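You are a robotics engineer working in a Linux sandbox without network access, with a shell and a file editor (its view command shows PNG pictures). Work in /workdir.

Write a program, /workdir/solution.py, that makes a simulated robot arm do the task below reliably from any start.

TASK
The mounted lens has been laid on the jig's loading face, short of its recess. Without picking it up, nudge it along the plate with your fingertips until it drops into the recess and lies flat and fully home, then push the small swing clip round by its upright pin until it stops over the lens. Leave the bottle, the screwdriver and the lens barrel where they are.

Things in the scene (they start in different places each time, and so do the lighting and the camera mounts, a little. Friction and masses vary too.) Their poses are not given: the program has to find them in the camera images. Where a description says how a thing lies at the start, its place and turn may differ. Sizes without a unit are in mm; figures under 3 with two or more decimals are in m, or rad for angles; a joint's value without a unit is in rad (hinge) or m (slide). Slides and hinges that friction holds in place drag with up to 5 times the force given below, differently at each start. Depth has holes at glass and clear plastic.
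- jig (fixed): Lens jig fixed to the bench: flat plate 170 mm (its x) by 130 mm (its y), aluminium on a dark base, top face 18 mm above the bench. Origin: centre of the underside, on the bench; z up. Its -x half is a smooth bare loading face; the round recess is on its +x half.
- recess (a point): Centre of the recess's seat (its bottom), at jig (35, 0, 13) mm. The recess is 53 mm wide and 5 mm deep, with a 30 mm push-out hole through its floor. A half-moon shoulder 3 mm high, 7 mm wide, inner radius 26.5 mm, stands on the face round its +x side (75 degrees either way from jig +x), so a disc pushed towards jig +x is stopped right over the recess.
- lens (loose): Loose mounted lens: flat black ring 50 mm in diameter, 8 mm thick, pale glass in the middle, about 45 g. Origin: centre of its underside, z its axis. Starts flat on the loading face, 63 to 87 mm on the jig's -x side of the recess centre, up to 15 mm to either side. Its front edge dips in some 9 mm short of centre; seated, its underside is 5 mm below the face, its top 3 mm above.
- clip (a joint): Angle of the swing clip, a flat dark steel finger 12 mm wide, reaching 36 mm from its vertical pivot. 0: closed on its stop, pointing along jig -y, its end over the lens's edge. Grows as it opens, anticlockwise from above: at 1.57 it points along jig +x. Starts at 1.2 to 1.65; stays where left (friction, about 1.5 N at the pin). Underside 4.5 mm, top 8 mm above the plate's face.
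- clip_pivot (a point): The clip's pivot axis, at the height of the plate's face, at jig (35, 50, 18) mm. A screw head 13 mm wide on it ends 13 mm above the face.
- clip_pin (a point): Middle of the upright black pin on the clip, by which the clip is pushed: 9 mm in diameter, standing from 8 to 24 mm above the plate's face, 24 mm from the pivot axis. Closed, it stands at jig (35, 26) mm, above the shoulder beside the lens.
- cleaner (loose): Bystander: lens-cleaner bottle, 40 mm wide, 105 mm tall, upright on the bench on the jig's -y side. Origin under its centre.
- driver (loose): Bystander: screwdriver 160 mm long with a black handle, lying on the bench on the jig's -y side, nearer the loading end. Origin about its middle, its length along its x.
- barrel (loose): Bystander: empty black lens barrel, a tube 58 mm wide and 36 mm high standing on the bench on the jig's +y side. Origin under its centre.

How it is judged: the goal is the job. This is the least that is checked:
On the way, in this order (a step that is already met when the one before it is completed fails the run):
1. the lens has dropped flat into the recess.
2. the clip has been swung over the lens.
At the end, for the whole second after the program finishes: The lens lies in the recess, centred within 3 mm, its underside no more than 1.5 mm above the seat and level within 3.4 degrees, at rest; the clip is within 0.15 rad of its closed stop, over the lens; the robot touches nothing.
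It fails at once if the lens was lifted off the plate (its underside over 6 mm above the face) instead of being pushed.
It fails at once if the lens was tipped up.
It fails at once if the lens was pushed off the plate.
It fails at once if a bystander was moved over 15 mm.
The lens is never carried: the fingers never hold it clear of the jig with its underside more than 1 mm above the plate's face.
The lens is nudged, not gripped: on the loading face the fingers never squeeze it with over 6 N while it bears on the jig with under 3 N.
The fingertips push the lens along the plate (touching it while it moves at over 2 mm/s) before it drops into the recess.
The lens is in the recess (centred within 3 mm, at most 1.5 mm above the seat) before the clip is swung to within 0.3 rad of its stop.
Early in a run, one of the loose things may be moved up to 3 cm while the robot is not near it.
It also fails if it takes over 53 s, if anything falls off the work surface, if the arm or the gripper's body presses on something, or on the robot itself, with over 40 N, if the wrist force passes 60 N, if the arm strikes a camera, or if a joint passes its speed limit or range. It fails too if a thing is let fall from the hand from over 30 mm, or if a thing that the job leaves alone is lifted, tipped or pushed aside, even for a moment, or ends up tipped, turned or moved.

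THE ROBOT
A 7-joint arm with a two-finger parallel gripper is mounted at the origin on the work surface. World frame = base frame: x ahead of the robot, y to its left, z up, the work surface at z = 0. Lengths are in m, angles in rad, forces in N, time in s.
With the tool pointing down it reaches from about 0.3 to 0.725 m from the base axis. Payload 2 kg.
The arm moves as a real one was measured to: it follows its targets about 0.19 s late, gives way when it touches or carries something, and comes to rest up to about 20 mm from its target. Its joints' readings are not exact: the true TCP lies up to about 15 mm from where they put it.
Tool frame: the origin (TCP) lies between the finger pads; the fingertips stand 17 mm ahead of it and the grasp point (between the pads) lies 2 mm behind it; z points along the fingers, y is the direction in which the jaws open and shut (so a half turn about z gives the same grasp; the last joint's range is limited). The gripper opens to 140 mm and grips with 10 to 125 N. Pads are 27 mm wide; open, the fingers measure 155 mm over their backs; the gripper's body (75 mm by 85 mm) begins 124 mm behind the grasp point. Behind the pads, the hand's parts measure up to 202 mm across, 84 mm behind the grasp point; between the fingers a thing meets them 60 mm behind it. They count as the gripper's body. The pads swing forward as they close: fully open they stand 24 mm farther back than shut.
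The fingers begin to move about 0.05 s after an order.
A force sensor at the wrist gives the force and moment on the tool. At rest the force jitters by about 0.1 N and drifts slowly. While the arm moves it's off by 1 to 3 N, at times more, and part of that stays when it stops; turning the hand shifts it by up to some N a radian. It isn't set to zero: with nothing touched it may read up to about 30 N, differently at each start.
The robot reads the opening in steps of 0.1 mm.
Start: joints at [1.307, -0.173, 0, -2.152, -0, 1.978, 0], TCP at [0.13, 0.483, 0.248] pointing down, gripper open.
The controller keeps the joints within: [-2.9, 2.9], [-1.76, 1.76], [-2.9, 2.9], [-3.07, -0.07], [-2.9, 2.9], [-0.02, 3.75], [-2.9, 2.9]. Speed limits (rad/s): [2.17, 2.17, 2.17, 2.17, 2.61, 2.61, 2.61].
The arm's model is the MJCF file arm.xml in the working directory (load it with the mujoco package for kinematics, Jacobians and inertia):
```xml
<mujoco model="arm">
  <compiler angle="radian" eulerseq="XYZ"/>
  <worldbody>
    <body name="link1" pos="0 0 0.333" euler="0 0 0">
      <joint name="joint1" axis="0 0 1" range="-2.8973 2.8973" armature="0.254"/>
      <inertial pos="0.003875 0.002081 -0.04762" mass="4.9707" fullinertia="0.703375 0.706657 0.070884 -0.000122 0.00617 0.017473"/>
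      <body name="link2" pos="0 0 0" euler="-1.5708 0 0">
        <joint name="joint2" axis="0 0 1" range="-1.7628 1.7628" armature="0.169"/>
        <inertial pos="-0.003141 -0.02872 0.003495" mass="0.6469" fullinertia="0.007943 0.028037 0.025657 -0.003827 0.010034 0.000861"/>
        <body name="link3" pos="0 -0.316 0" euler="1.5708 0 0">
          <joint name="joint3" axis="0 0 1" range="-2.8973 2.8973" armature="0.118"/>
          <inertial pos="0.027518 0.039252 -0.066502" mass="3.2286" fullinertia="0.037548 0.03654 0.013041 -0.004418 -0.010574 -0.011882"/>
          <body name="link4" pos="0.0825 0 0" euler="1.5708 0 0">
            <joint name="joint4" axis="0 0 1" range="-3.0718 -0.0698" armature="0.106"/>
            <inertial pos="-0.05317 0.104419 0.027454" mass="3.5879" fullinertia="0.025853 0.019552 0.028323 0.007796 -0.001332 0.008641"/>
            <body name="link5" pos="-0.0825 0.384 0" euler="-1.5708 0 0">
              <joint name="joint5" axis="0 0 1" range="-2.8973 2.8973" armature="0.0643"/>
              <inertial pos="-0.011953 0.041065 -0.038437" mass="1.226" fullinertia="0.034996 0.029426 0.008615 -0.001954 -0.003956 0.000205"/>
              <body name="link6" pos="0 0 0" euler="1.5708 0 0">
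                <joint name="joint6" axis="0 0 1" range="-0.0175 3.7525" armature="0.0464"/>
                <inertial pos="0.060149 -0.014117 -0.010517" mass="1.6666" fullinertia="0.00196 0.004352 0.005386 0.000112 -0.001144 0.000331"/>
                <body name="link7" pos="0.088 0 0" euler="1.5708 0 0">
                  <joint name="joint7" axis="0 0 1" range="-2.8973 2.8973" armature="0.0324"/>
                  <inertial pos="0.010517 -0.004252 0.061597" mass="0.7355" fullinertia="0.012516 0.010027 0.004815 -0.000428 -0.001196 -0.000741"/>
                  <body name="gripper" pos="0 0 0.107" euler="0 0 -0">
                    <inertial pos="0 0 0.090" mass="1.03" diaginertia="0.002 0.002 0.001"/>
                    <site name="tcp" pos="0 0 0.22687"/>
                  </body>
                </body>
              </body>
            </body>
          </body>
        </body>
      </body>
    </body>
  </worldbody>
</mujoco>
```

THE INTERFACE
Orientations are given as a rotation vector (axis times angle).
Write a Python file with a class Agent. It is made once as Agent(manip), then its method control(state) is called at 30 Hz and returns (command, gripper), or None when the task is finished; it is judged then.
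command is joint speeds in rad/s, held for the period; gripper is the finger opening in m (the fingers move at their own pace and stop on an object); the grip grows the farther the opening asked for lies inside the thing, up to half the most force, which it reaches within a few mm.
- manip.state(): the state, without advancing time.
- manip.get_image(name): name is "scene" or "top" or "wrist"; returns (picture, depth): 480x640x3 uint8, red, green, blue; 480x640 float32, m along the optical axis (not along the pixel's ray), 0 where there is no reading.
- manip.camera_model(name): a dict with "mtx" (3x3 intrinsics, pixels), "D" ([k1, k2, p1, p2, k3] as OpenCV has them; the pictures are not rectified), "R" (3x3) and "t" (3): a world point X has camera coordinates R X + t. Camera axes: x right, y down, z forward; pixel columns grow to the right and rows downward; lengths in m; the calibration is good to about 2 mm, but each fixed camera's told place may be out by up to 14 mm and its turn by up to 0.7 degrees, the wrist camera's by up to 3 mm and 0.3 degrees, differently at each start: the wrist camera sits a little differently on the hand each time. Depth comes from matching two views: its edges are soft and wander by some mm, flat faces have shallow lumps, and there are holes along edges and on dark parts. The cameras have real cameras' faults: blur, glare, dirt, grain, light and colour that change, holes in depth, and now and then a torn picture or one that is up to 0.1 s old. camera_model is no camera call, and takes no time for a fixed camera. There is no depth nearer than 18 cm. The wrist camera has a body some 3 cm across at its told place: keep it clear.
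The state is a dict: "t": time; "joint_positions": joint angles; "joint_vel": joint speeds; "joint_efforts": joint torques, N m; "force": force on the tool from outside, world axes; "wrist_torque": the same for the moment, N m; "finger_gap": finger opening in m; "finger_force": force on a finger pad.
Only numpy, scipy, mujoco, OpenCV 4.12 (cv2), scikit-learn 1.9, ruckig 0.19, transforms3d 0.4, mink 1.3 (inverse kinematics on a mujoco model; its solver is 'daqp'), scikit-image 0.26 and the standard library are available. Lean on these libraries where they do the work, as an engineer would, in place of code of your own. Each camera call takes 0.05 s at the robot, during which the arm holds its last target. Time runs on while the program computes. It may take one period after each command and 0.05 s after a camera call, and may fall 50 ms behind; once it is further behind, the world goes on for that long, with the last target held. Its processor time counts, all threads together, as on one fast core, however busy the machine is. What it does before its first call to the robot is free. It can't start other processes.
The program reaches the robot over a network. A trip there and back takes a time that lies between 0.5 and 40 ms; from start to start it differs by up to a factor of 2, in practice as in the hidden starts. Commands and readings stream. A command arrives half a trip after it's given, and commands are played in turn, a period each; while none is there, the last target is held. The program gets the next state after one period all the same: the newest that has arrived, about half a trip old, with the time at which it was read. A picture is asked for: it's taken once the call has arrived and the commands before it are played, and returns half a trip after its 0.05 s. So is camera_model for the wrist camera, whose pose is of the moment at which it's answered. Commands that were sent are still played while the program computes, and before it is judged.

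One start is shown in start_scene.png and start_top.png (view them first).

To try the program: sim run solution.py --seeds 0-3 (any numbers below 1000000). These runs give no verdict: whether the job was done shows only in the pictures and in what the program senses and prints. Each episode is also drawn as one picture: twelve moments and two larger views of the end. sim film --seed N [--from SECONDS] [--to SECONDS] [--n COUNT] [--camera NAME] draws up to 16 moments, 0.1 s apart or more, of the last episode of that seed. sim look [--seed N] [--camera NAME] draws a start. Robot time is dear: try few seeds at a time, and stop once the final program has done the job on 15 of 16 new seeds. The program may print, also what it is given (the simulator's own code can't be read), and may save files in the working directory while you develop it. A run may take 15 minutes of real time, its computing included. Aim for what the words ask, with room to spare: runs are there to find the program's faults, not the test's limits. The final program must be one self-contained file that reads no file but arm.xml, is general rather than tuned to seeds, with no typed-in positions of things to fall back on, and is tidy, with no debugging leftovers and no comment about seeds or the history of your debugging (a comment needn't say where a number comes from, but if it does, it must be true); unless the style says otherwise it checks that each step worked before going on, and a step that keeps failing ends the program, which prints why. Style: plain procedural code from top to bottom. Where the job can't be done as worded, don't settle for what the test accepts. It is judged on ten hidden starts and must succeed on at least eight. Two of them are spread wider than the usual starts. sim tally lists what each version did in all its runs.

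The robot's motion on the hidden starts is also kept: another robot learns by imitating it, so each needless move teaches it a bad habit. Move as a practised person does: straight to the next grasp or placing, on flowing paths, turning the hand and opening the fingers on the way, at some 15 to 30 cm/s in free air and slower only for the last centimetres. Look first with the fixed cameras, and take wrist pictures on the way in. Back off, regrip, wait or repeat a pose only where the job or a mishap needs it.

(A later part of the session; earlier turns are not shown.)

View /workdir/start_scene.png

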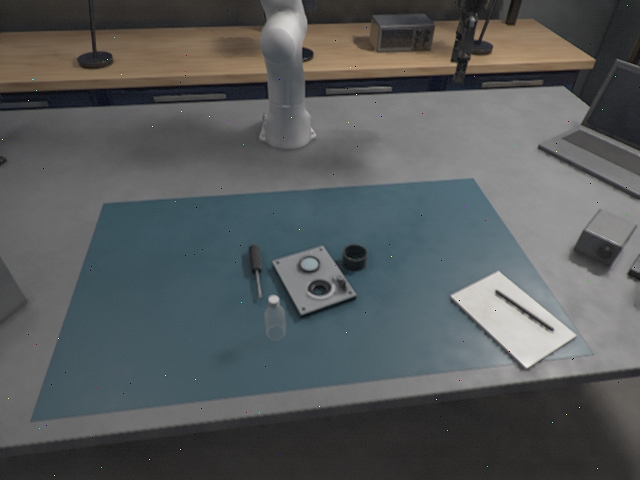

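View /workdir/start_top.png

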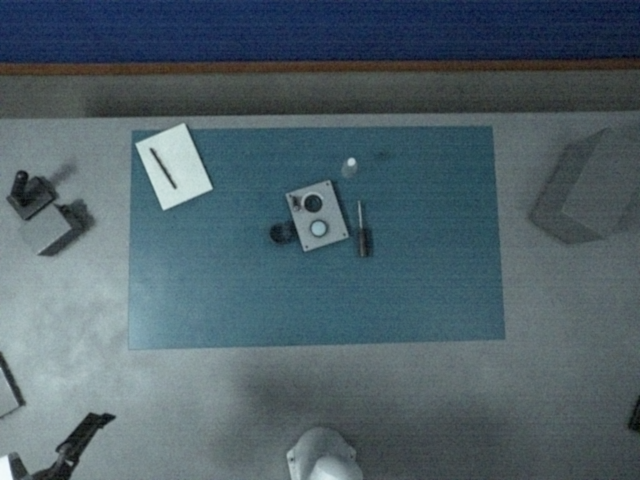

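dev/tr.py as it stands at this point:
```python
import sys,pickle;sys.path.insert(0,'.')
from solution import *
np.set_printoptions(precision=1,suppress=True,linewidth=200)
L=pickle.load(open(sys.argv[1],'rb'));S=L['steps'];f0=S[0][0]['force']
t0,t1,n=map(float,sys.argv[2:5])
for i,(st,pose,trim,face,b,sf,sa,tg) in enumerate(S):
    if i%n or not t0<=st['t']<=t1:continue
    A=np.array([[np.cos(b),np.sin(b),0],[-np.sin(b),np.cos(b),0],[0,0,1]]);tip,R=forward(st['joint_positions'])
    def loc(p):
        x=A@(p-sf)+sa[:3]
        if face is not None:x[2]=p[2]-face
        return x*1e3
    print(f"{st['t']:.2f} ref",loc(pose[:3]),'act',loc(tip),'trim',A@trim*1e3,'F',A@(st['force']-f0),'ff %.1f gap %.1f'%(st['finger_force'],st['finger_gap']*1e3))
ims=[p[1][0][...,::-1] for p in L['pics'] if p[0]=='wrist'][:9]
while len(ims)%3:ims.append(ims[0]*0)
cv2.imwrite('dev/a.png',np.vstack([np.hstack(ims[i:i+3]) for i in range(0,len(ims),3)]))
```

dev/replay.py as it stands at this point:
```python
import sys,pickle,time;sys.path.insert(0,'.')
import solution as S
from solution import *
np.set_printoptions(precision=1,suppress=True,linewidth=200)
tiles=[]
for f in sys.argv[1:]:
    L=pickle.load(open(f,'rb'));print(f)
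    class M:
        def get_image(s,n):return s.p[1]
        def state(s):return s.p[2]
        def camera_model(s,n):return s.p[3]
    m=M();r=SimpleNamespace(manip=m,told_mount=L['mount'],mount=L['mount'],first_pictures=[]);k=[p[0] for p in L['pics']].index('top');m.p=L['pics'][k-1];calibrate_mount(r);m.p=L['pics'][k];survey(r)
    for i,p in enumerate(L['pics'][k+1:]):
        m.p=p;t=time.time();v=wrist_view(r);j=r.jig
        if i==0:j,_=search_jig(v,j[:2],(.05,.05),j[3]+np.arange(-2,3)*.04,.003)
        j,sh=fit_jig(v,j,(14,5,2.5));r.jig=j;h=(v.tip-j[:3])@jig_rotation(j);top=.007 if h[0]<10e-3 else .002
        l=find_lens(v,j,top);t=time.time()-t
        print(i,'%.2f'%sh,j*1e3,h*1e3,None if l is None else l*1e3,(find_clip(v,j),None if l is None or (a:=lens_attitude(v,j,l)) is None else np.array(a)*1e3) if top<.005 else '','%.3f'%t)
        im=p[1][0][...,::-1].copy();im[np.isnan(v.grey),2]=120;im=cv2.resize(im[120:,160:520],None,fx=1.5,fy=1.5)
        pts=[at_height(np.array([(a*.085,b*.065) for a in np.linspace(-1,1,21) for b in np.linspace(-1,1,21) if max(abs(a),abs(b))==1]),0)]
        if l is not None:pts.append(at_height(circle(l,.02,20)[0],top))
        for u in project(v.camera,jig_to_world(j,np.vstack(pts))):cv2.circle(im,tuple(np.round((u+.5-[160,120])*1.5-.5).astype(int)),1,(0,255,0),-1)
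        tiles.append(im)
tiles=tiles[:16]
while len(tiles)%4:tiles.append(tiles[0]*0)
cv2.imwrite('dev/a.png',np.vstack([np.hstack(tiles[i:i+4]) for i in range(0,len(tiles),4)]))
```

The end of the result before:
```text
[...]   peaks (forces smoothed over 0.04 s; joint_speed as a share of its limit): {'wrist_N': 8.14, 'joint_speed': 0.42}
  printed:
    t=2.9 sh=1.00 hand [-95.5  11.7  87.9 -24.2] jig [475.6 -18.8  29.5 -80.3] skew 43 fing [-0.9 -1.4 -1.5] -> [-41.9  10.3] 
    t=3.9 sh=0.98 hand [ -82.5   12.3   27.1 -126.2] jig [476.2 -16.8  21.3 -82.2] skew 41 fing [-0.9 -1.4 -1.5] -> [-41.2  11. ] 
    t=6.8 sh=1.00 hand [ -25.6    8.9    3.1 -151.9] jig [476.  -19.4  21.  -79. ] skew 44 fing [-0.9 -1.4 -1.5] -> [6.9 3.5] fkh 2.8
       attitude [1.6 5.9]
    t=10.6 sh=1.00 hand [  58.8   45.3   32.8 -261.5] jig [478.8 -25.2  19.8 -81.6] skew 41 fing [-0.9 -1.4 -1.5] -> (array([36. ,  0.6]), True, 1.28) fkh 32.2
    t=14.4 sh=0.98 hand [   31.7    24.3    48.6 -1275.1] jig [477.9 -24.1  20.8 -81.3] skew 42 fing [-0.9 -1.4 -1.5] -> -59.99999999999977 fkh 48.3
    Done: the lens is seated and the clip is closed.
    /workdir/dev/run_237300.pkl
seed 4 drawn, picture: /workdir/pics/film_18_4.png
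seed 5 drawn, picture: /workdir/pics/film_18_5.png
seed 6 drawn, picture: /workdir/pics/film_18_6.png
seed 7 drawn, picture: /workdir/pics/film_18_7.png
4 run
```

```bash
cd /workdir; OMP_NUM_THREADS=1 python dev/replay.py dev/run_237299.pkl dev/run_237309.pkl dev/run_237300.pkl; cp dev/a.png dev/b.png; python dev/tr.py dev/run_237299.pkl 2 11.5 3
```

View /workdir/dev/b.png

View /workdir/pics/film_18_5.png

```text
dev/run_237299.pkl
0 0.99 [491.7 117.3  30.6  -9.3  -6.3   2.9] [-99.4  15.7  87.4] [-50.1 -18.4]  0.031
1 0.93 [488.9 118.1  27.8 -11.2   3.2   1.8] [-88.7 -27.4  23. ] [-50.  -20.9]  0.015
2 1.00 [491.2 115.   20.8 -12.8 -15.7 -10.9] [-25.9 -13.    3.2] [ 6.3 -7.2]  0.015
3 1.00 [495.4 110.2  19.4 -16.5 -13.3  -7. ] [59.3 44.1 32.5] [35.8  1.3] (np.float64(1.4200000000000015), array([1.5, 8.9])) 0.015
4 1.00 [494.2 111.3  20.5 -14.9  -2.5  -6.4] [31.1 24.7 48.2] [35.3  0.7] (np.float64(-0.0899999999999998), array([  2.8, 177.5])) 0.014
dev/run_237309.pkl
0 1.00 [ 517.7    0.7   27.8 -251.    -8.     5. ] [-108.4   13.8   89.4] [-34.1 -16.1]  0.028
1 0.98 [ 515.4    0.8   22.2 -253.6  -13.7   -8.2] [-72.9 -26.6  25.7] [-33.6 -16.9]  0.015
2 1.00 [ 515.7   -1.5   20.8 -253.3  -16.7   -8.9] [-25.2 -12.9   2.8] [ 7.1 -7.1]  0.014
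3 1.00 [ 518.5   -7.8   20.1 -256.7  -12.    -9.1] [59.4 44.  31.9] [35.6  1.1] (np.float64(1.4800000000000015), array([1.6, 4.6])) 0.014
4 0.98 [ 517.5   -6.2   20.4 -255.7    4.1  -10.5] [31.3 23.  48.3] [35.4  0.4] (np.float64(-0.0899999999999998), array([  2.9, 170. ])) 0.014
dev/run_237300.pkl
0 1.00 [475.6 -18.8  29.5 -80.3 -10.8   1.4] [-95.5  11.7  87.9] [-41.9  10.3]  0.030
1 0.98 [476.2 -16.8  21.3 -82.2  -7.   -1.7] [-82.5  12.3  27.1] [-41.2  11. ]  0.013
2 1.00 [476.  -19.4  21.  -79.  -18.3  -7.9] [-25.6   8.9   3.1] [6.9 3.5]  0.015
3 1.00 [478.8 -25.2  19.8 -81.6 -15.9 -10.5] [58.8 45.3 32.8] [36.   0.6] (np.float64(1.2800000000000014), array([1.6, 5.9])) 0.014
4 0.98 [477.9 -24.1  20.8 -81.3   1.  -11.8] [31.7 24.3 48.6] [35.6 -0.1] (np.float64(-0.059999999999999776), array([  2.9, 137. ])) 0.015
2.02 ref [-108.8   31.3  115.2] act [-149.4   74.3  134.8] trim [-6.   6.7  4.1] F [ 1.4 -0.6  0.6] ff 0.0 gap 140.0
2.12 ref [-97.4  18.2 107.3] act [-132.8   55.5  127.5] trim [-5.3  7.   4.2] F [ 1.4 -0.8  0.1] ff 0.0 gap 140.0
2.22 ref [-88.8   8.4  99.6] act [-118.2   38.9  119.6] trim [-4.6  7.1  4.1] F [ 1.3 -0.3  0.2] ff 0.0 gap 140.0
2.32 ref [-83.4   2.2  92.2] act [-106.3   24.8  111.1] trim [-3.7  7.1  4. ] F [ 0.8 -1.3 -0.3] ff 0.0 gap 140.0
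2.42 ref [-81.5  -0.   85. ] act [-96.7  13.8 102.8] trim [-2.6  6.9  4.1] F [ 0.8 -1.9 -0.1] ff 0.0 gap 140.0
2.58 ref [-87.9   4.8  66. ] act [-93.2   9.7  78.6] trim [-1.4  6.6  4.4] F [ 1.9 -1.4 -0.4] ff 0.0 gap 139.1
2.67 ref [-88.    1.8  59.1] act [-91.    7.8  72.6] trim [-0.4  6.   4.6] F [ 1.3 -0.4 -0.3] ff 0.0 gap 115.5
2.77 ref [-88.   -2.6  52.3] act [-89.4   7.7  67.8] trim [0.4 5.4 4.5] F [ 1.2 -0.3 -0. ] ff 0.0 gap 90.6
2.88 ref [-88.   -7.7  45.7] act [-88.5   6.3  62.2] trim [0.7 4.7 4.8] F [ 0.6  0.2 -0. ] ff 0.0 gap 65.6
2.98 ref [-88.1 -13.2  39.5] act [-88.4   2.4  55.8] trim [0.9 3.8 4.8] F [ 1.6 -0.2  0. ] ff 0.0 gap 40.6
3.08 ref [-88.1 -18.3  33.7] act [-88.4  -3.5  49.1] trim [1.  3.1 4.8] F [ 0.7  0.3 -0.3] ff 0.0 gap 30.0
3.17 ref [-88.2 -22.6  28.4] act [-88.5 -10.2  42.6] trim [1.1 2.7 4.7] F [ 1.2 -1.   0.5] ff 0.0 gap 30.0
3.27 ref [-88.2 -25.6  23.8] act [-88.5 -16.3  36.6] trim [1.2 2.8 4.7] F [ 0.4 -0.1  0.5] ff 0.0 gap 30.0
3.38 ref [-88.2 -26.7  19.9] act [-88.5 -20.9  31.3] trim [1.3 2.9 4.7] F [ 0.8 -0.2  0.1] ff 0.0 gap 30.0
3.48 ref [-88.2 -26.7  16.7] act [-88.5 -24.   26.7] trim [1.4 2.9 4.5] F [ 0.3 -0.5 -0.3] ff 0.0 gap 30.0
3.58 ref [-88.2 -26.7  14. ] act [-88.5 -25.4  22.6] trim [1.5 2.8 4.3] F [ 1.  -0.4 -0.1] ff 0.0 gap 30.0
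3.73 ref [-88.2 -28.8  13.1] act [-88.7 -27.5  19.2] trim [1.6 2.4 4.1] F [ 0.9  0.  -0.5] ff 0.0 gap 30.0
3.83 ref [-88.  -29.5  10.1] act [-88.7 -27.5  16.8] trim [1.8 2.2 3.8] F [ 0.8 -0.4 -0.3] ff 0.0 gap 30.0
3.93 ref [-87.9 -30.1   7.6] act [-88.3 -27.8  14.6] trim [1.9 1.9 3.5] F [ 0.6 -0.4  0.2] ff 0.0 gap 30.0
4.03 ref [-87.8 -30.1   6. ] act [-87.9 -28.5  12. ] trim [1.8 1.7 3.5] F [ 1.1 -0.3  0.3] ff 0.0 gap 30.0
4.13 ref [-87.8 -30.1   4.5] act [-87.9 -29.5   9.3] trim [1.8 1.5 3.3] F [ 0.4  0.1 -0.3] ff 0.0 gap 30.0
4.23 ref [-87.8 -30.1   3. ] act [-88.  -30.1   7. ] trim [1.8 1.4 3.1] F [ 0.6 -0.3  0.1] ff 0.0 gap 30.0
4.33 ref [-87.8 -30.1   1.6] act [-87.9 -30.2   5.2] trim [1.9 1.4 3.1] F [0.6 0.  0.1] ff 0.0 gap 30.0
4.43 ref [-87.8 -30.1   0.1] act [-87.8 -30.2   3.7] trim [1.9 1.4 3.1] F [ 0.9 -0.1  0.1] ff 0.0 gap 30.0
4.53 ref [-87.8 -30.1  -1.3] act [-87.7 -30.1   2.5] trim [1.8 1.4 3.1] F [ 0.5 -0.2  0.1] ff 0.0 gap 30.0
4.63 ref [-87.8 -30.1  -2.7] act [-87.6 -30.1   1.2] trim [1.8 1.4 3. ] F [ 1.1 -0.2 -0.1] ff 0.0 gap 30.0
4.73 ref [-87.8 -30.1  -4.1] act [-87.7 -30.2  -0.2] trim [1.7 1.4 2.9] F [0.8 0.3 0.2] ff 0.0 gap 30.0
4.83 ref [-87.8 -30.1  -5.5] act [-87.8 -30.2  -1.8] trim [1.7 1.4 2.8] F [ 0.8 -0.2 -0.1] ff 0.0 gap 30.0
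4.93 ref [-87.8 -30.1  -6.8] act [-87.9 -30.2  -3.3] trim [1.7 1.5 2.8] F [ 0.4 -0.1 -0. ] ff 0.0 gap 30.0
5.03 ref [-87.8 -30.1  -8.1] act [-87.9 -30.2  -4.8] trim [1.7 1.5 2.8] F [0.7 0.1 0.1] ff 0.0 gap 30.0
5.13 ref [-87.8 -30.1  -9.4] act [-87.8 -30.2  -6.1] trim [1.7 1.5 2.7] F [ 0.7 -0.3  0.1] ff 0.0 gap 30.0
5.23 ref [-87.7 -30.2   0.1] act [-87.8 -30.2   0. ] trim [1.7 1.6 2.7] F [-1.8 -1.5 10. ] ff 5.3 gap 30.0
5.33 ref [-87.4 -30.1   1.1] act [-87.7 -30.2   0.1] trim [1.7 1.6 2.7] F [-1.8 -1.1  5.6] ff 2.7 gap 30.0
5.43 ref [-86.5 -29.8   2.4] act [-87.6 -30.2   0.2] trim [1.7 1.5 2.7] F [1.3 0.  0.4] ff 0.0 gap 30.0
5.53 ref [-84.9 -29.4   3. ] act [-87.2 -30.1   0.7] trim [1.6 1.5 2.6] F [ 0.8 -0.4 -0.4] ff 0.0 gap 30.0
5.63 ref [-82.6 -28.8   3. ] act [-85.7 -29.6   1.9] trim [1.4 1.5 2.6] F [ 0.4 -0.4 -0.2] ff 0.0 gap 30.0
5.73 ref [-79.6 -28.    3. ] act [-83.2 -28.9   3.3] trim [0.9 1.3 2.5] F [1. 0. 0.] ff 0.0 gap 30.0
5.83 ref [-76.  -26.9   3. ] act [-80.8 -28.2   4.5] trim [0.  1.1 2.2] F [ 0.5 -0.4  0.3] ff 0.1 gap 30.0
5.93 ref [-71.8 -25.7   3. ] act [-79.1 -27.7   4.4] trim [-0.8  0.8  1.8] F [ 0.3 -0.3  0.3] ff 0.1 gap 30.0
6.03 ref [-67.3 -24.4   3. ] act [-77.3 -27.2   3.7] trim [-1.3  0.6  1.4] F [ 0.5 -0.3 -0.2] ff 0.1 gap 30.0
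6.13 ref [-62.4 -23.    3. ] act [-74.1 -26.3   3.3] trim [-1.4  0.6  1.3] F [ 0.4 -0.2 -0. ] ff 0.1 gap 30.0
6.23 ref [-57.3 -21.5   3. ] act [-69.4 -25.    3.2] trim [-1.3  0.6  1.2] F [-0.  -0.3 -0.2] ff 0.1 gap 30.0
6.33 ref [-52.  -19.9   3. ] act [-64.2 -23.6   3.2] trim [-1.4  0.6  1.2] F [ 0.4 -0.3 -0.2] ff 0.1 gap 30.0
6.43 ref [-46.7 -18.4   3. ] act [-59.  -22.2   3.2] trim [-1.7  0.5  1.1] F [ 0.7 -0.  -0.3] ff 0.1 gap 30.0
6.53 ref [-41.4 -16.9   3. ] act [-53.9 -20.7   3.1] trim [-1.9  0.5  1. ] F [ 0.7 -0.2 -0.3] ff 0.1 gap 30.0
6.63 ref [-36.3 -15.5   3. ] act [-48.9 -19.3   3.1] trim [-2.1  0.5  1. ] F [ 0.7 -0.1  0.1] ff 0.1 gap 30.0
6.73 ref [-31.4 -14.1   3. ] act [-43.9 -17.9   3.1] trim [-2.2  0.6  1. ] F [ 0.4 -0.6  0.4] ff 0.1 gap 30.0
6.83 ref [-26.9 -12.9   3. ] act [-38.8 -16.4   3.1] trim [-2.3  0.7  1. ] F [ 0.7 -0.5 -0.1] ff 0.1 gap 30.0
6.93 ref [-22.7 -11.8   3. ] act [-33.9 -15.    3. ] trim [-2.3  0.7  1. ] F [ 0.6 -0.2 -0.2] ff 0.1 gap 30.0
7.03 ref [-19. -11.   3.] act [-29.1 -13.6   2.9] trim [-2.3  0.8  1. ] F [ 0.7 -0.3 -0.1] ff 0.1 gap 30.0
7.13 ref [-17.5 -11.    3. ] act [-26.3 -13.1   2.8] trim [-2.3  0.8  1. ] F [ 0.3 -0.5  0.2] ff 0.1 gap 30.0
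7.29 ref [-14.7 -10.4   2.9] act [-20.5 -11.6   2.5] trim [-2.2  0.8  1.1] F [ 0.8 -0.3  0.3] ff 0.1 gap 30.0
7.39 ref [-12.1  -9.7   2.7] act [-18.1 -11.1   2.3] trim [-2.1  0.8  1.2] F [ 0.8 -0.6 -0.2] ff 0.1 gap 30.0
7.49 ref [-9.6 -9.   2.5] act [-15.7 -10.7   2.4] trim [-2.   0.9  1.4] F [ 1.  -0.  -0.1] ff 0.1 gap 30.0
7.59 ref [-7.4 -8.4  2.3] act [-13.1 -10.    2.5] trim [-2.1  0.8  1.6] F [ 0.7 -0.4 -0. ] ff 0.1 gap 30.0
7.69 ref [-5.3 -7.7  2. ] act [-10.7  -9.4   2.5] trim [-2.2  0.8  1.7] F [ 0.4 -0.3 -0.1] ff 0.1 gap 30.0
7.79 ref [-3.5 -7.2  1.8] act [-8.5 -8.8  2.3] trim [-2.2  0.9  1.7] F [ 0.4 -0.3  0.6] ff 0.1 gap 30.0
7.89 ref [-1.9 -6.7  1.6] act [-6.4 -8.2  2.1] trim [-2.2  0.9  1.7] F [ 0.5 -0.3  0.2] ff 0.1 gap 30.0
7.99 ref [-0.5 -6.3  1.5] act [-4.4 -7.6  1.9] trim [-2.2  0.9  1.7] F [ 0.7 -0.2  0.1] ff 0.1 gap 30.0
8.09 ref [ 0.7 -6.1  1.5] act [-2.6 -7.1  1.6] trim [-2.2  1.   1.7] F [ 1.1 -0.3  0.1] ff 0.0 gap 30.0
8.19 ref [ 1.7 -5.9  1.5] act [-1.  -6.6  1.3] trim [-2.2  1.   1.8] F [ 0.9 -0.3 -0.1] ff 0.0 gap 30.0
8.29 ref [ 2.7 -5.7  1.5] act [ 0.3 -6.3  1.1] trim [-2.3  1.1  1.9] F [ 0.8 -0.1 -0.2] ff 0.0 gap 30.0
8.39 ref [ 3.6 -5.5  1.5] act [ 1.4 -6.   1. ] trim [-2.3  1.1  2. ] F [ 0.9 -0.2 -0.2] ff 0.0 gap 30.0
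8.49 ref [ 4.4 -5.4  1.5] act [ 2.2 -5.7  1.1] trim [-2.4  1.1  2.2] F [ 0.8 -0.2 -0.3] ff 0.0 gap 30.0
8.59 ref [ 5.1 -5.2  1.5] act [ 3.  -5.5  1.2] trim [-2.3  1.   2.3] F [0.6 0.1 0. ] ff 0.0 gap 30.0
8.69 ref [ 5.9 -5.1  1.5] act [ 3.8 -5.4  1.4] trim [-2.3  1.   2.3] F [ 0.8 -0.4 -0.3] ff 0.1 gap 30.0
8.79 ref [ 6.6 -4.9  1.5] act [ 4.  -5.5  1.3] trim [-2.2  1.   2.4] F [ 0.3 -0.4  0. ] ff 0.2 gap 30.0
8.89 ref [ 7.3 -4.8  1.5] act [ 4.1 -5.5  1.2] trim [-1.9  1.1  2.5] F [-0.1 -0.5  0.4] ff 0.4 gap 30.0
8.99 ref [ 8.  -4.6  1.5] act [ 4.2 -5.5  1.2] trim [-1.4  1.2  2.6] F [-0.5 -0.7  0.4] ff 0.5 gap 30.0
9.09 ref [ 8.7 -4.5  1.5] act [ 4.4 -5.5  1.2] trim [-0.8  1.4  2.6] F [-1.  -0.5  0.4] ff 0.6 gap 30.0
9.19 ref [ 9.4 -4.3  1.5] act [ 4.5 -5.5  1.2] trim [0.  1.6 2.7] F [-1.3 -0.7  1. ] ff 0.8 gap 30.0
9.29 ref [ 4.2 -5.6  1.1] act [ 4.7 -5.5  1.2] trim [0.7 1.7 2.8] F [-1.8 -1.   0.8] ff 1.0 gap 30.0
9.39 ref [ 2.2 -6.   0.9] act [ 4.6 -5.6  1.1] trim [0.6 1.7 2.8] F [-1.2 -0.9  1.6] ff 0.9 gap 30.0
9.49 ref [-0.2 -6.5  1.7] act [ 4.  -5.8  0.8] trim [0.7 1.8 2.8] F [ 0.6 -0.1  0.9] ff 0.2 gap 30.0
9.59 ref [-1.5 -6.8  4.4] act [ 3.3 -6.   0.5] trim [0.8 1.9 2.9] F [ 0.8 -0.4  0.3] ff 0.0 gap 30.0
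9.69 ref [-1.6 -6.7  9.7] act [ 1.7 -6.4  0.6] trim [0.8 1.9 3.1] F [ 0.7 -0.2 -0.3] ff 0.0 gap 30.0
9.79 ref [-0.5 -5.8 16.7] act [ 1.9 -6.4  2.8] trim [0.4 1.9 3.2] F [ 0.9 -0.5 -0.5] ff 0.0 gap 30.0
9.89 ref [ 2.3 -3.7 24. ] act [ 3.5 -5.9  7.2] trim [-0.8  1.8  3.1] F [0.6 0.1 0. ] ff 0.0 gap 30.0
9.99 ref [ 7.   0.1 30.3] act [ 3.6 -5.6 13.2] trim [-2.4  1.5  3. ] F [ 0.9 -0.5 -0.3] ff 0.0 gap 30.0
10.09 ref [13.8  5.7 34.8] act [ 3.4 -4.4 20.6] trim [-3.6  1.3  3. ] F [ 0.3 -0.3  0.2] ff 0.0 gap 30.0
10.19 ref [22.2 12.6 37.7] act [ 5.2 -1.3 28. ] trim [-4.2  1.1  2.9] F [ 0.2 -0.5  0.4] ff 0.0 gap 30.0
10.29 ref [31.4 20.2 39.2] act [ 9.6  3.7 34.1] trim [-4.3  0.9  2.6] F [-0.2 -0.6 -0.5] ff 0.0 gap 30.0
10.39 ref [40.5 27.8 39.7] act [16.2  9.9 39.3] trim [-4.   0.6  2.1] F [ 0.3 -0.6  0.4] ff 0.0 gap 30.0
10.49 ref [48.7 34.6 39.3] act [24.6 16.8 42.4] trim [-3.5  0.4  1.1] F [ 0.3 -0.1  0.4] ff 0.0 gap 30.0
10.59 ref [55.3 40.  38.3] act [33.8 24.1 42.7] trim [-2.8  0.3 -0. ] F [ 0.6 -0.4  0.6] ff 0.0 gap 30.0
10.69 ref [59.2 43.3 37. ] act [42.8 31.  40.6] trim [-2.2  0.3 -0.8] F [ 0.5 -0.1 -0.1] ff 0.0 gap 30.0
10.79 ref [60.1 43.9 35.5] act [50.7 37.  37.2] trim [-1.6  0.4 -0.8] F [ 1.7 -0.1 -0.4] ff 0.0 gap 30.0
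10.89 ref [60.1 43.9 34. ] act [56.5 41.4 34. ] trim [-1.2  0.6 -0.1] F [ 1.1 -0.3 -0.4] ff 0.0 gap 30.0
10.99 ref [59.  44.  32.4] act [58.8 43.7 31.9] trim [-0.9  0.7  1.1] F [ 1.3 -0.3 -0.2] ff 0.0 gap 30.0
11.16 ref [59.1 43.8 29.2] act [60.5 44.5 31.8] trim [-1.2  0.6  2.2] F [ 1.1 -0.4  0. ] ff 0.0 gap 30.0
11.26 ref [59.2 43.5 24.9] act [60.4 44.4 31.7] trim [-1.7  0.5  2.6] F [ 1.1 -0.3  0.2] ff 0.0 gap 30.0
11.36 ref [59.3 42.9 20.5] act [58.3 43.7 29.9] trim [-1.9  0.4  2.8] F [ 1.1 -0.2  0. ] ff 0.0 gap 30.0
11.46 ref [59.3 42.1 16.9] act [55.8 42.8 26.6] trim [-1.4  0.6  3.1] F [ 0.4 -0.5  0.1] ff 0.0 gap 30.0
```

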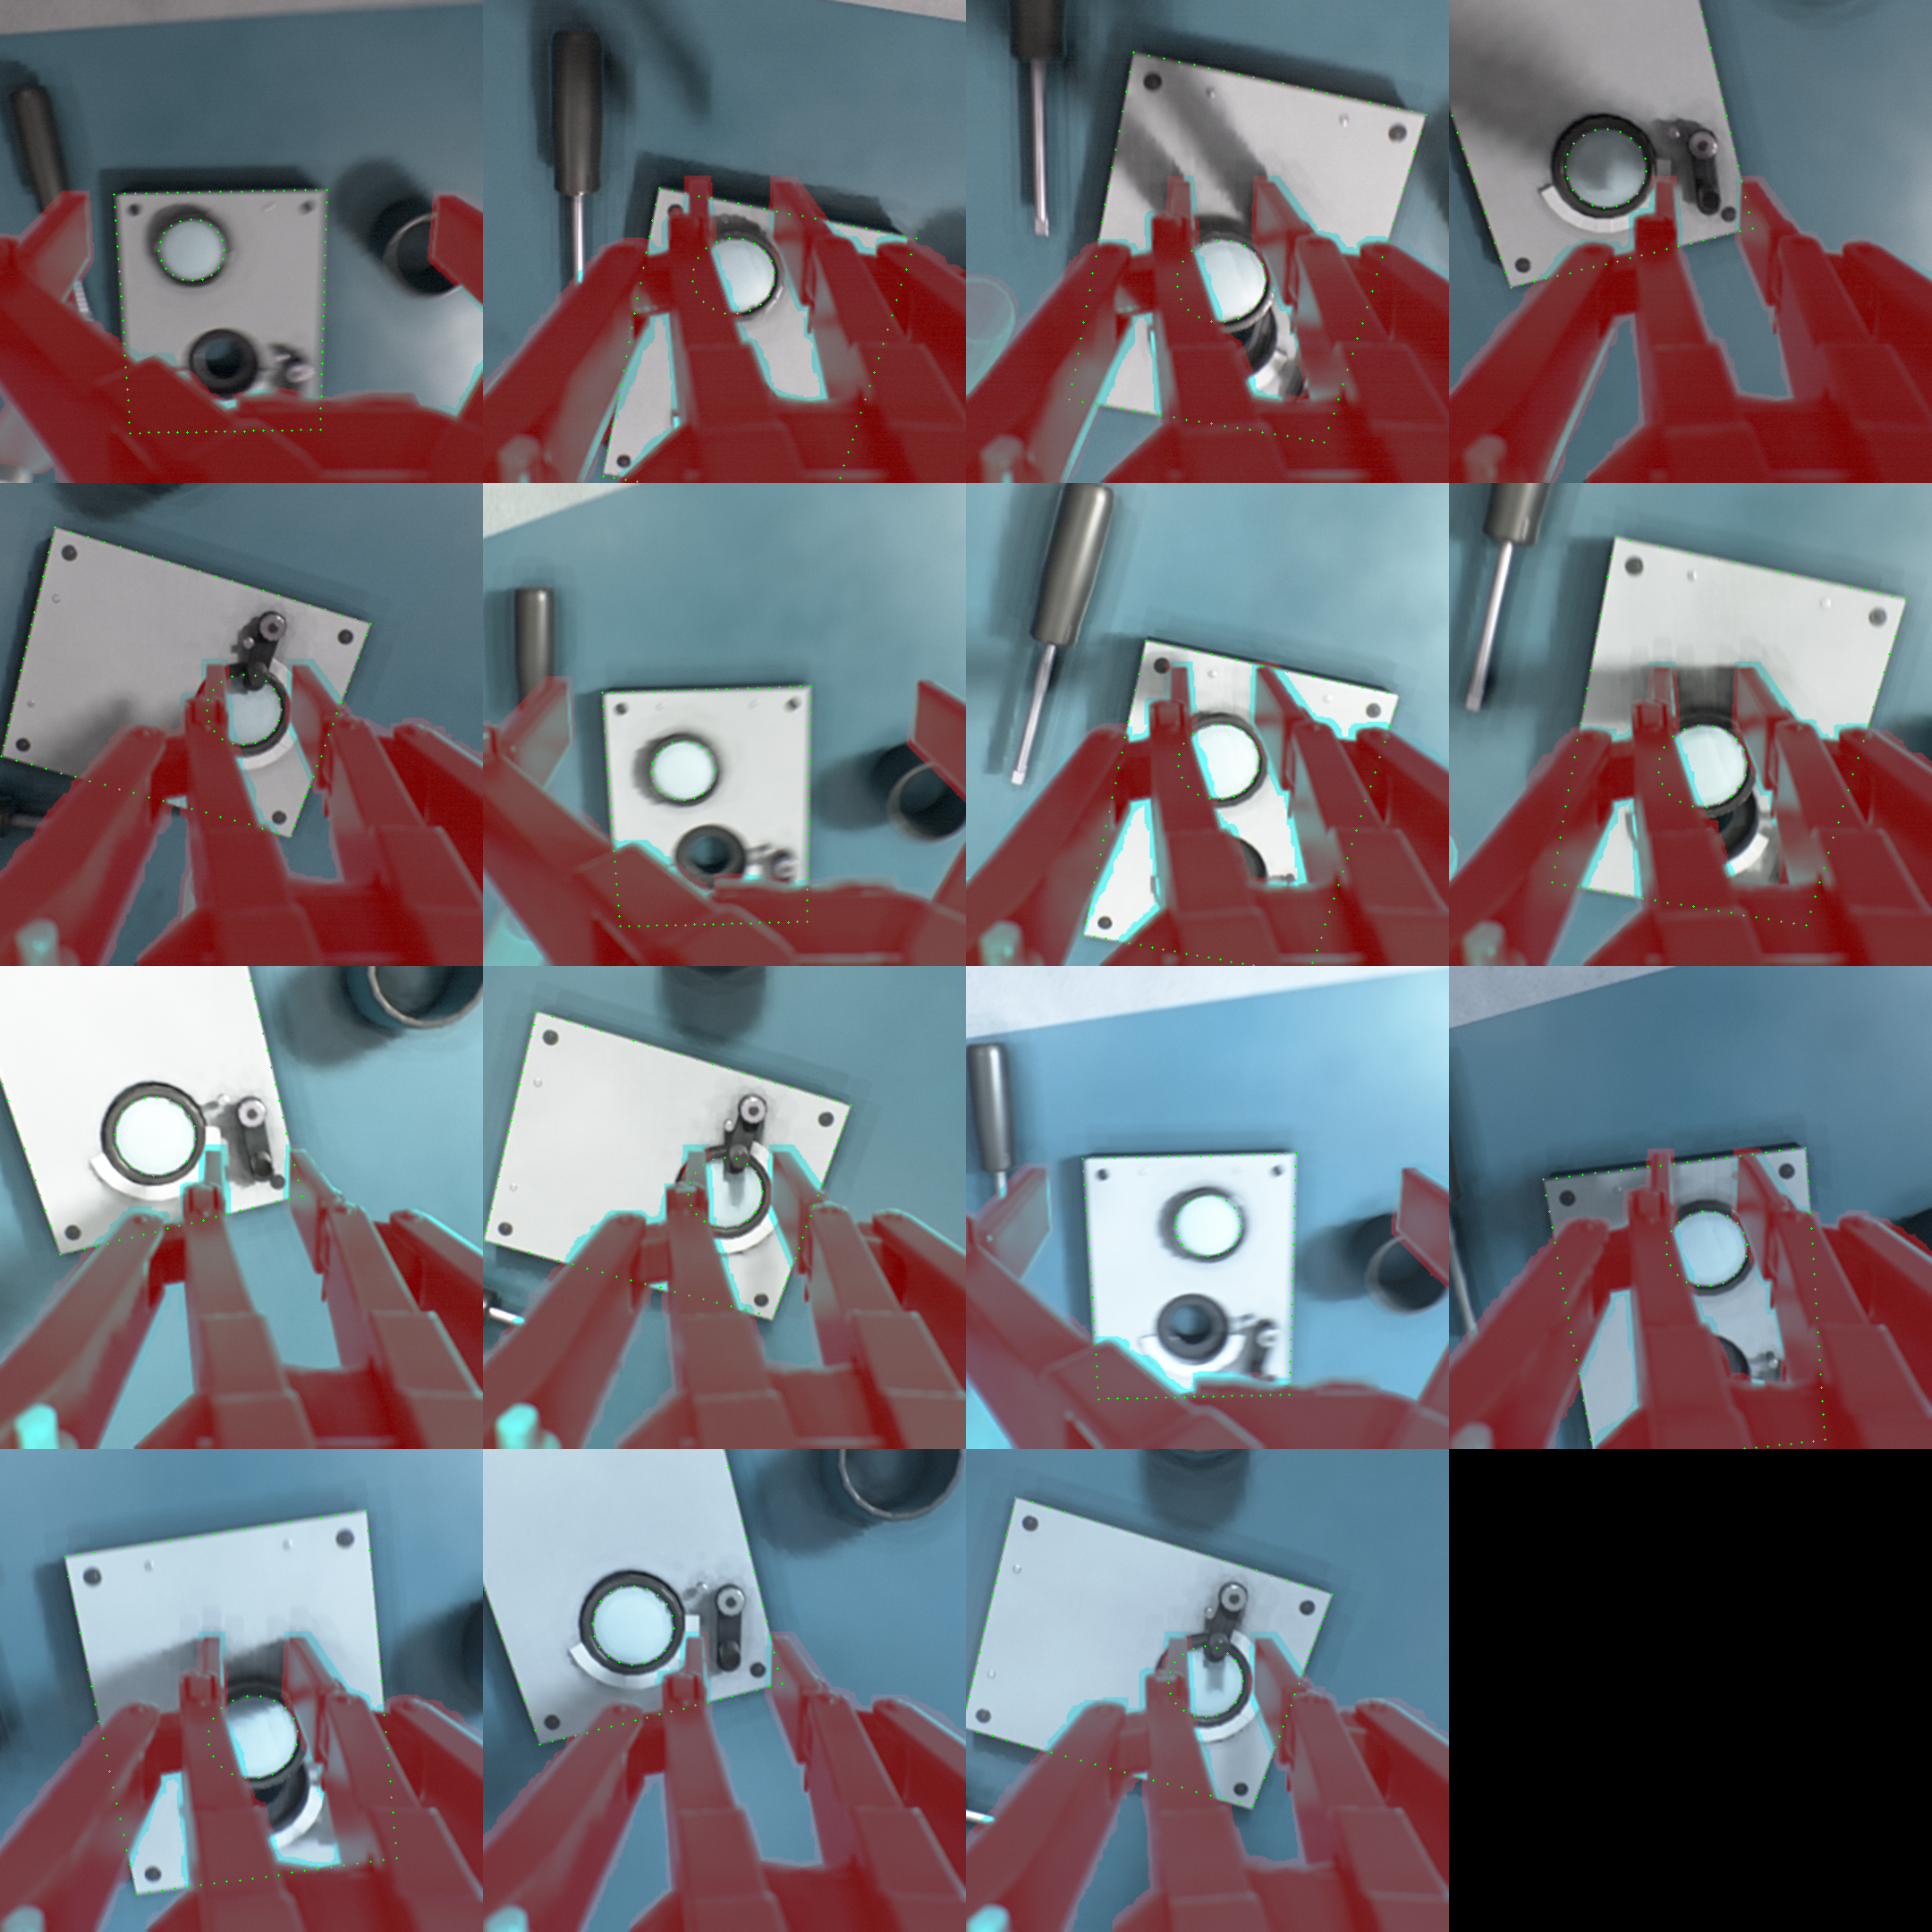

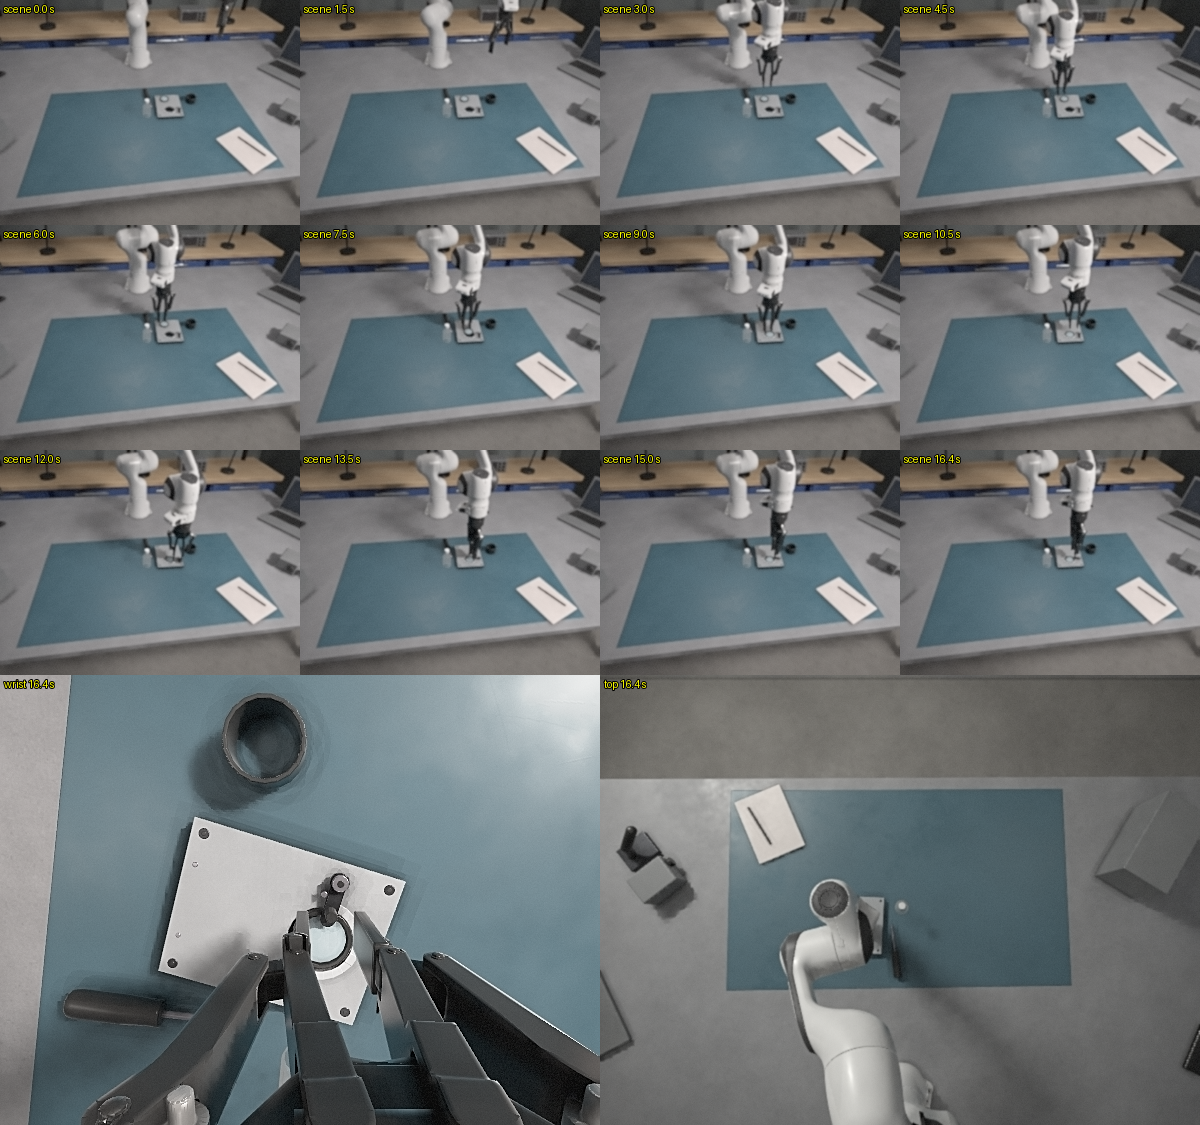

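```bash
cd /workdir; cat > dev/t5.py <<'E'
src=open('dev/replay.py').read()
src=src.replace("        print(i,'%.2f'%sh,","        H=heights_above(v,jig_to_world(j,at_height(grid(.075,.055,.004),0)));print(i,'edge z %.1f depth z %.1f n %d'%(j[2]*1e3,1e3*(j[2]+np.nanmedian(H)),np.isfinite(H).sum()),'face',(L['steps'][-1][3]*1e3).round(1),h[2]*1e3//1)\n        (i,'%.2f'%sh,")
exec(src)
E
python dev/t5.py dev/run_237299.pkl dev/run_237309.pkl dev/run_237300.pkl dev/run_237286.pkl
```

```text
dev/run_237299.pkl
0 edge z 30.6 depth z 21.4 n 868 face 20.8 87.0
1 edge z 27.8 depth z 21.5 n 249 face 20.8 22.0
2 edge z 20.8 depth z 19.6 n 546 face 20.8 3.0
3 edge z 19.4 depth z 18.5 n 1064 face 20.8 32.0
4 edge z 20.5 depth z 19.4 n 794 face 20.8 48.0
dev/run_237309.pkl
0 edge z 27.8 depth z 23.0 n 848 face 20.8 89.0
1 edge z 22.2 depth z 21.9 n 322 face 20.8 25.0
2 edge z 20.8 depth z 21.0 n 558 face 20.8 2.0
3 edge z 20.1 depth z 20.2 n 1076 face 20.8 31.0
4 edge z 20.4 depth z 20.8 n 820 face 20.8 48.0
dev/run_237300.pkl
0 edge z 29.5 depth z 23.4 n 1008 face 20.8 87.0
1 edge z 21.3 depth z 22.7 n 319 face 20.8 27.0
2 edge z 21.0 depth z 21.5 n 592 face 20.8 3.0
3 edge z 19.8 depth z 20.4 n 1071 face 20.8 32.0
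4 edge z 20.8 depth z 21.3 n 825 face 20.8 48.0
dev/run_237286.pkl
0 edge z 24.9 depth z 20.9 n 1013 face 20.9 90.0
1 edge z 21.4 depth z 20.9 n 366 face 20.9 24.0
2 edge z 20.8 depth z 20.1 n 596 face 20.9 3.0
3 edge z 20.0 depth z 19.2 n 1079 face 20.9 32.0
4 edge z 20.9 depth z 19.7 n 830 face 20.9 48.0
```

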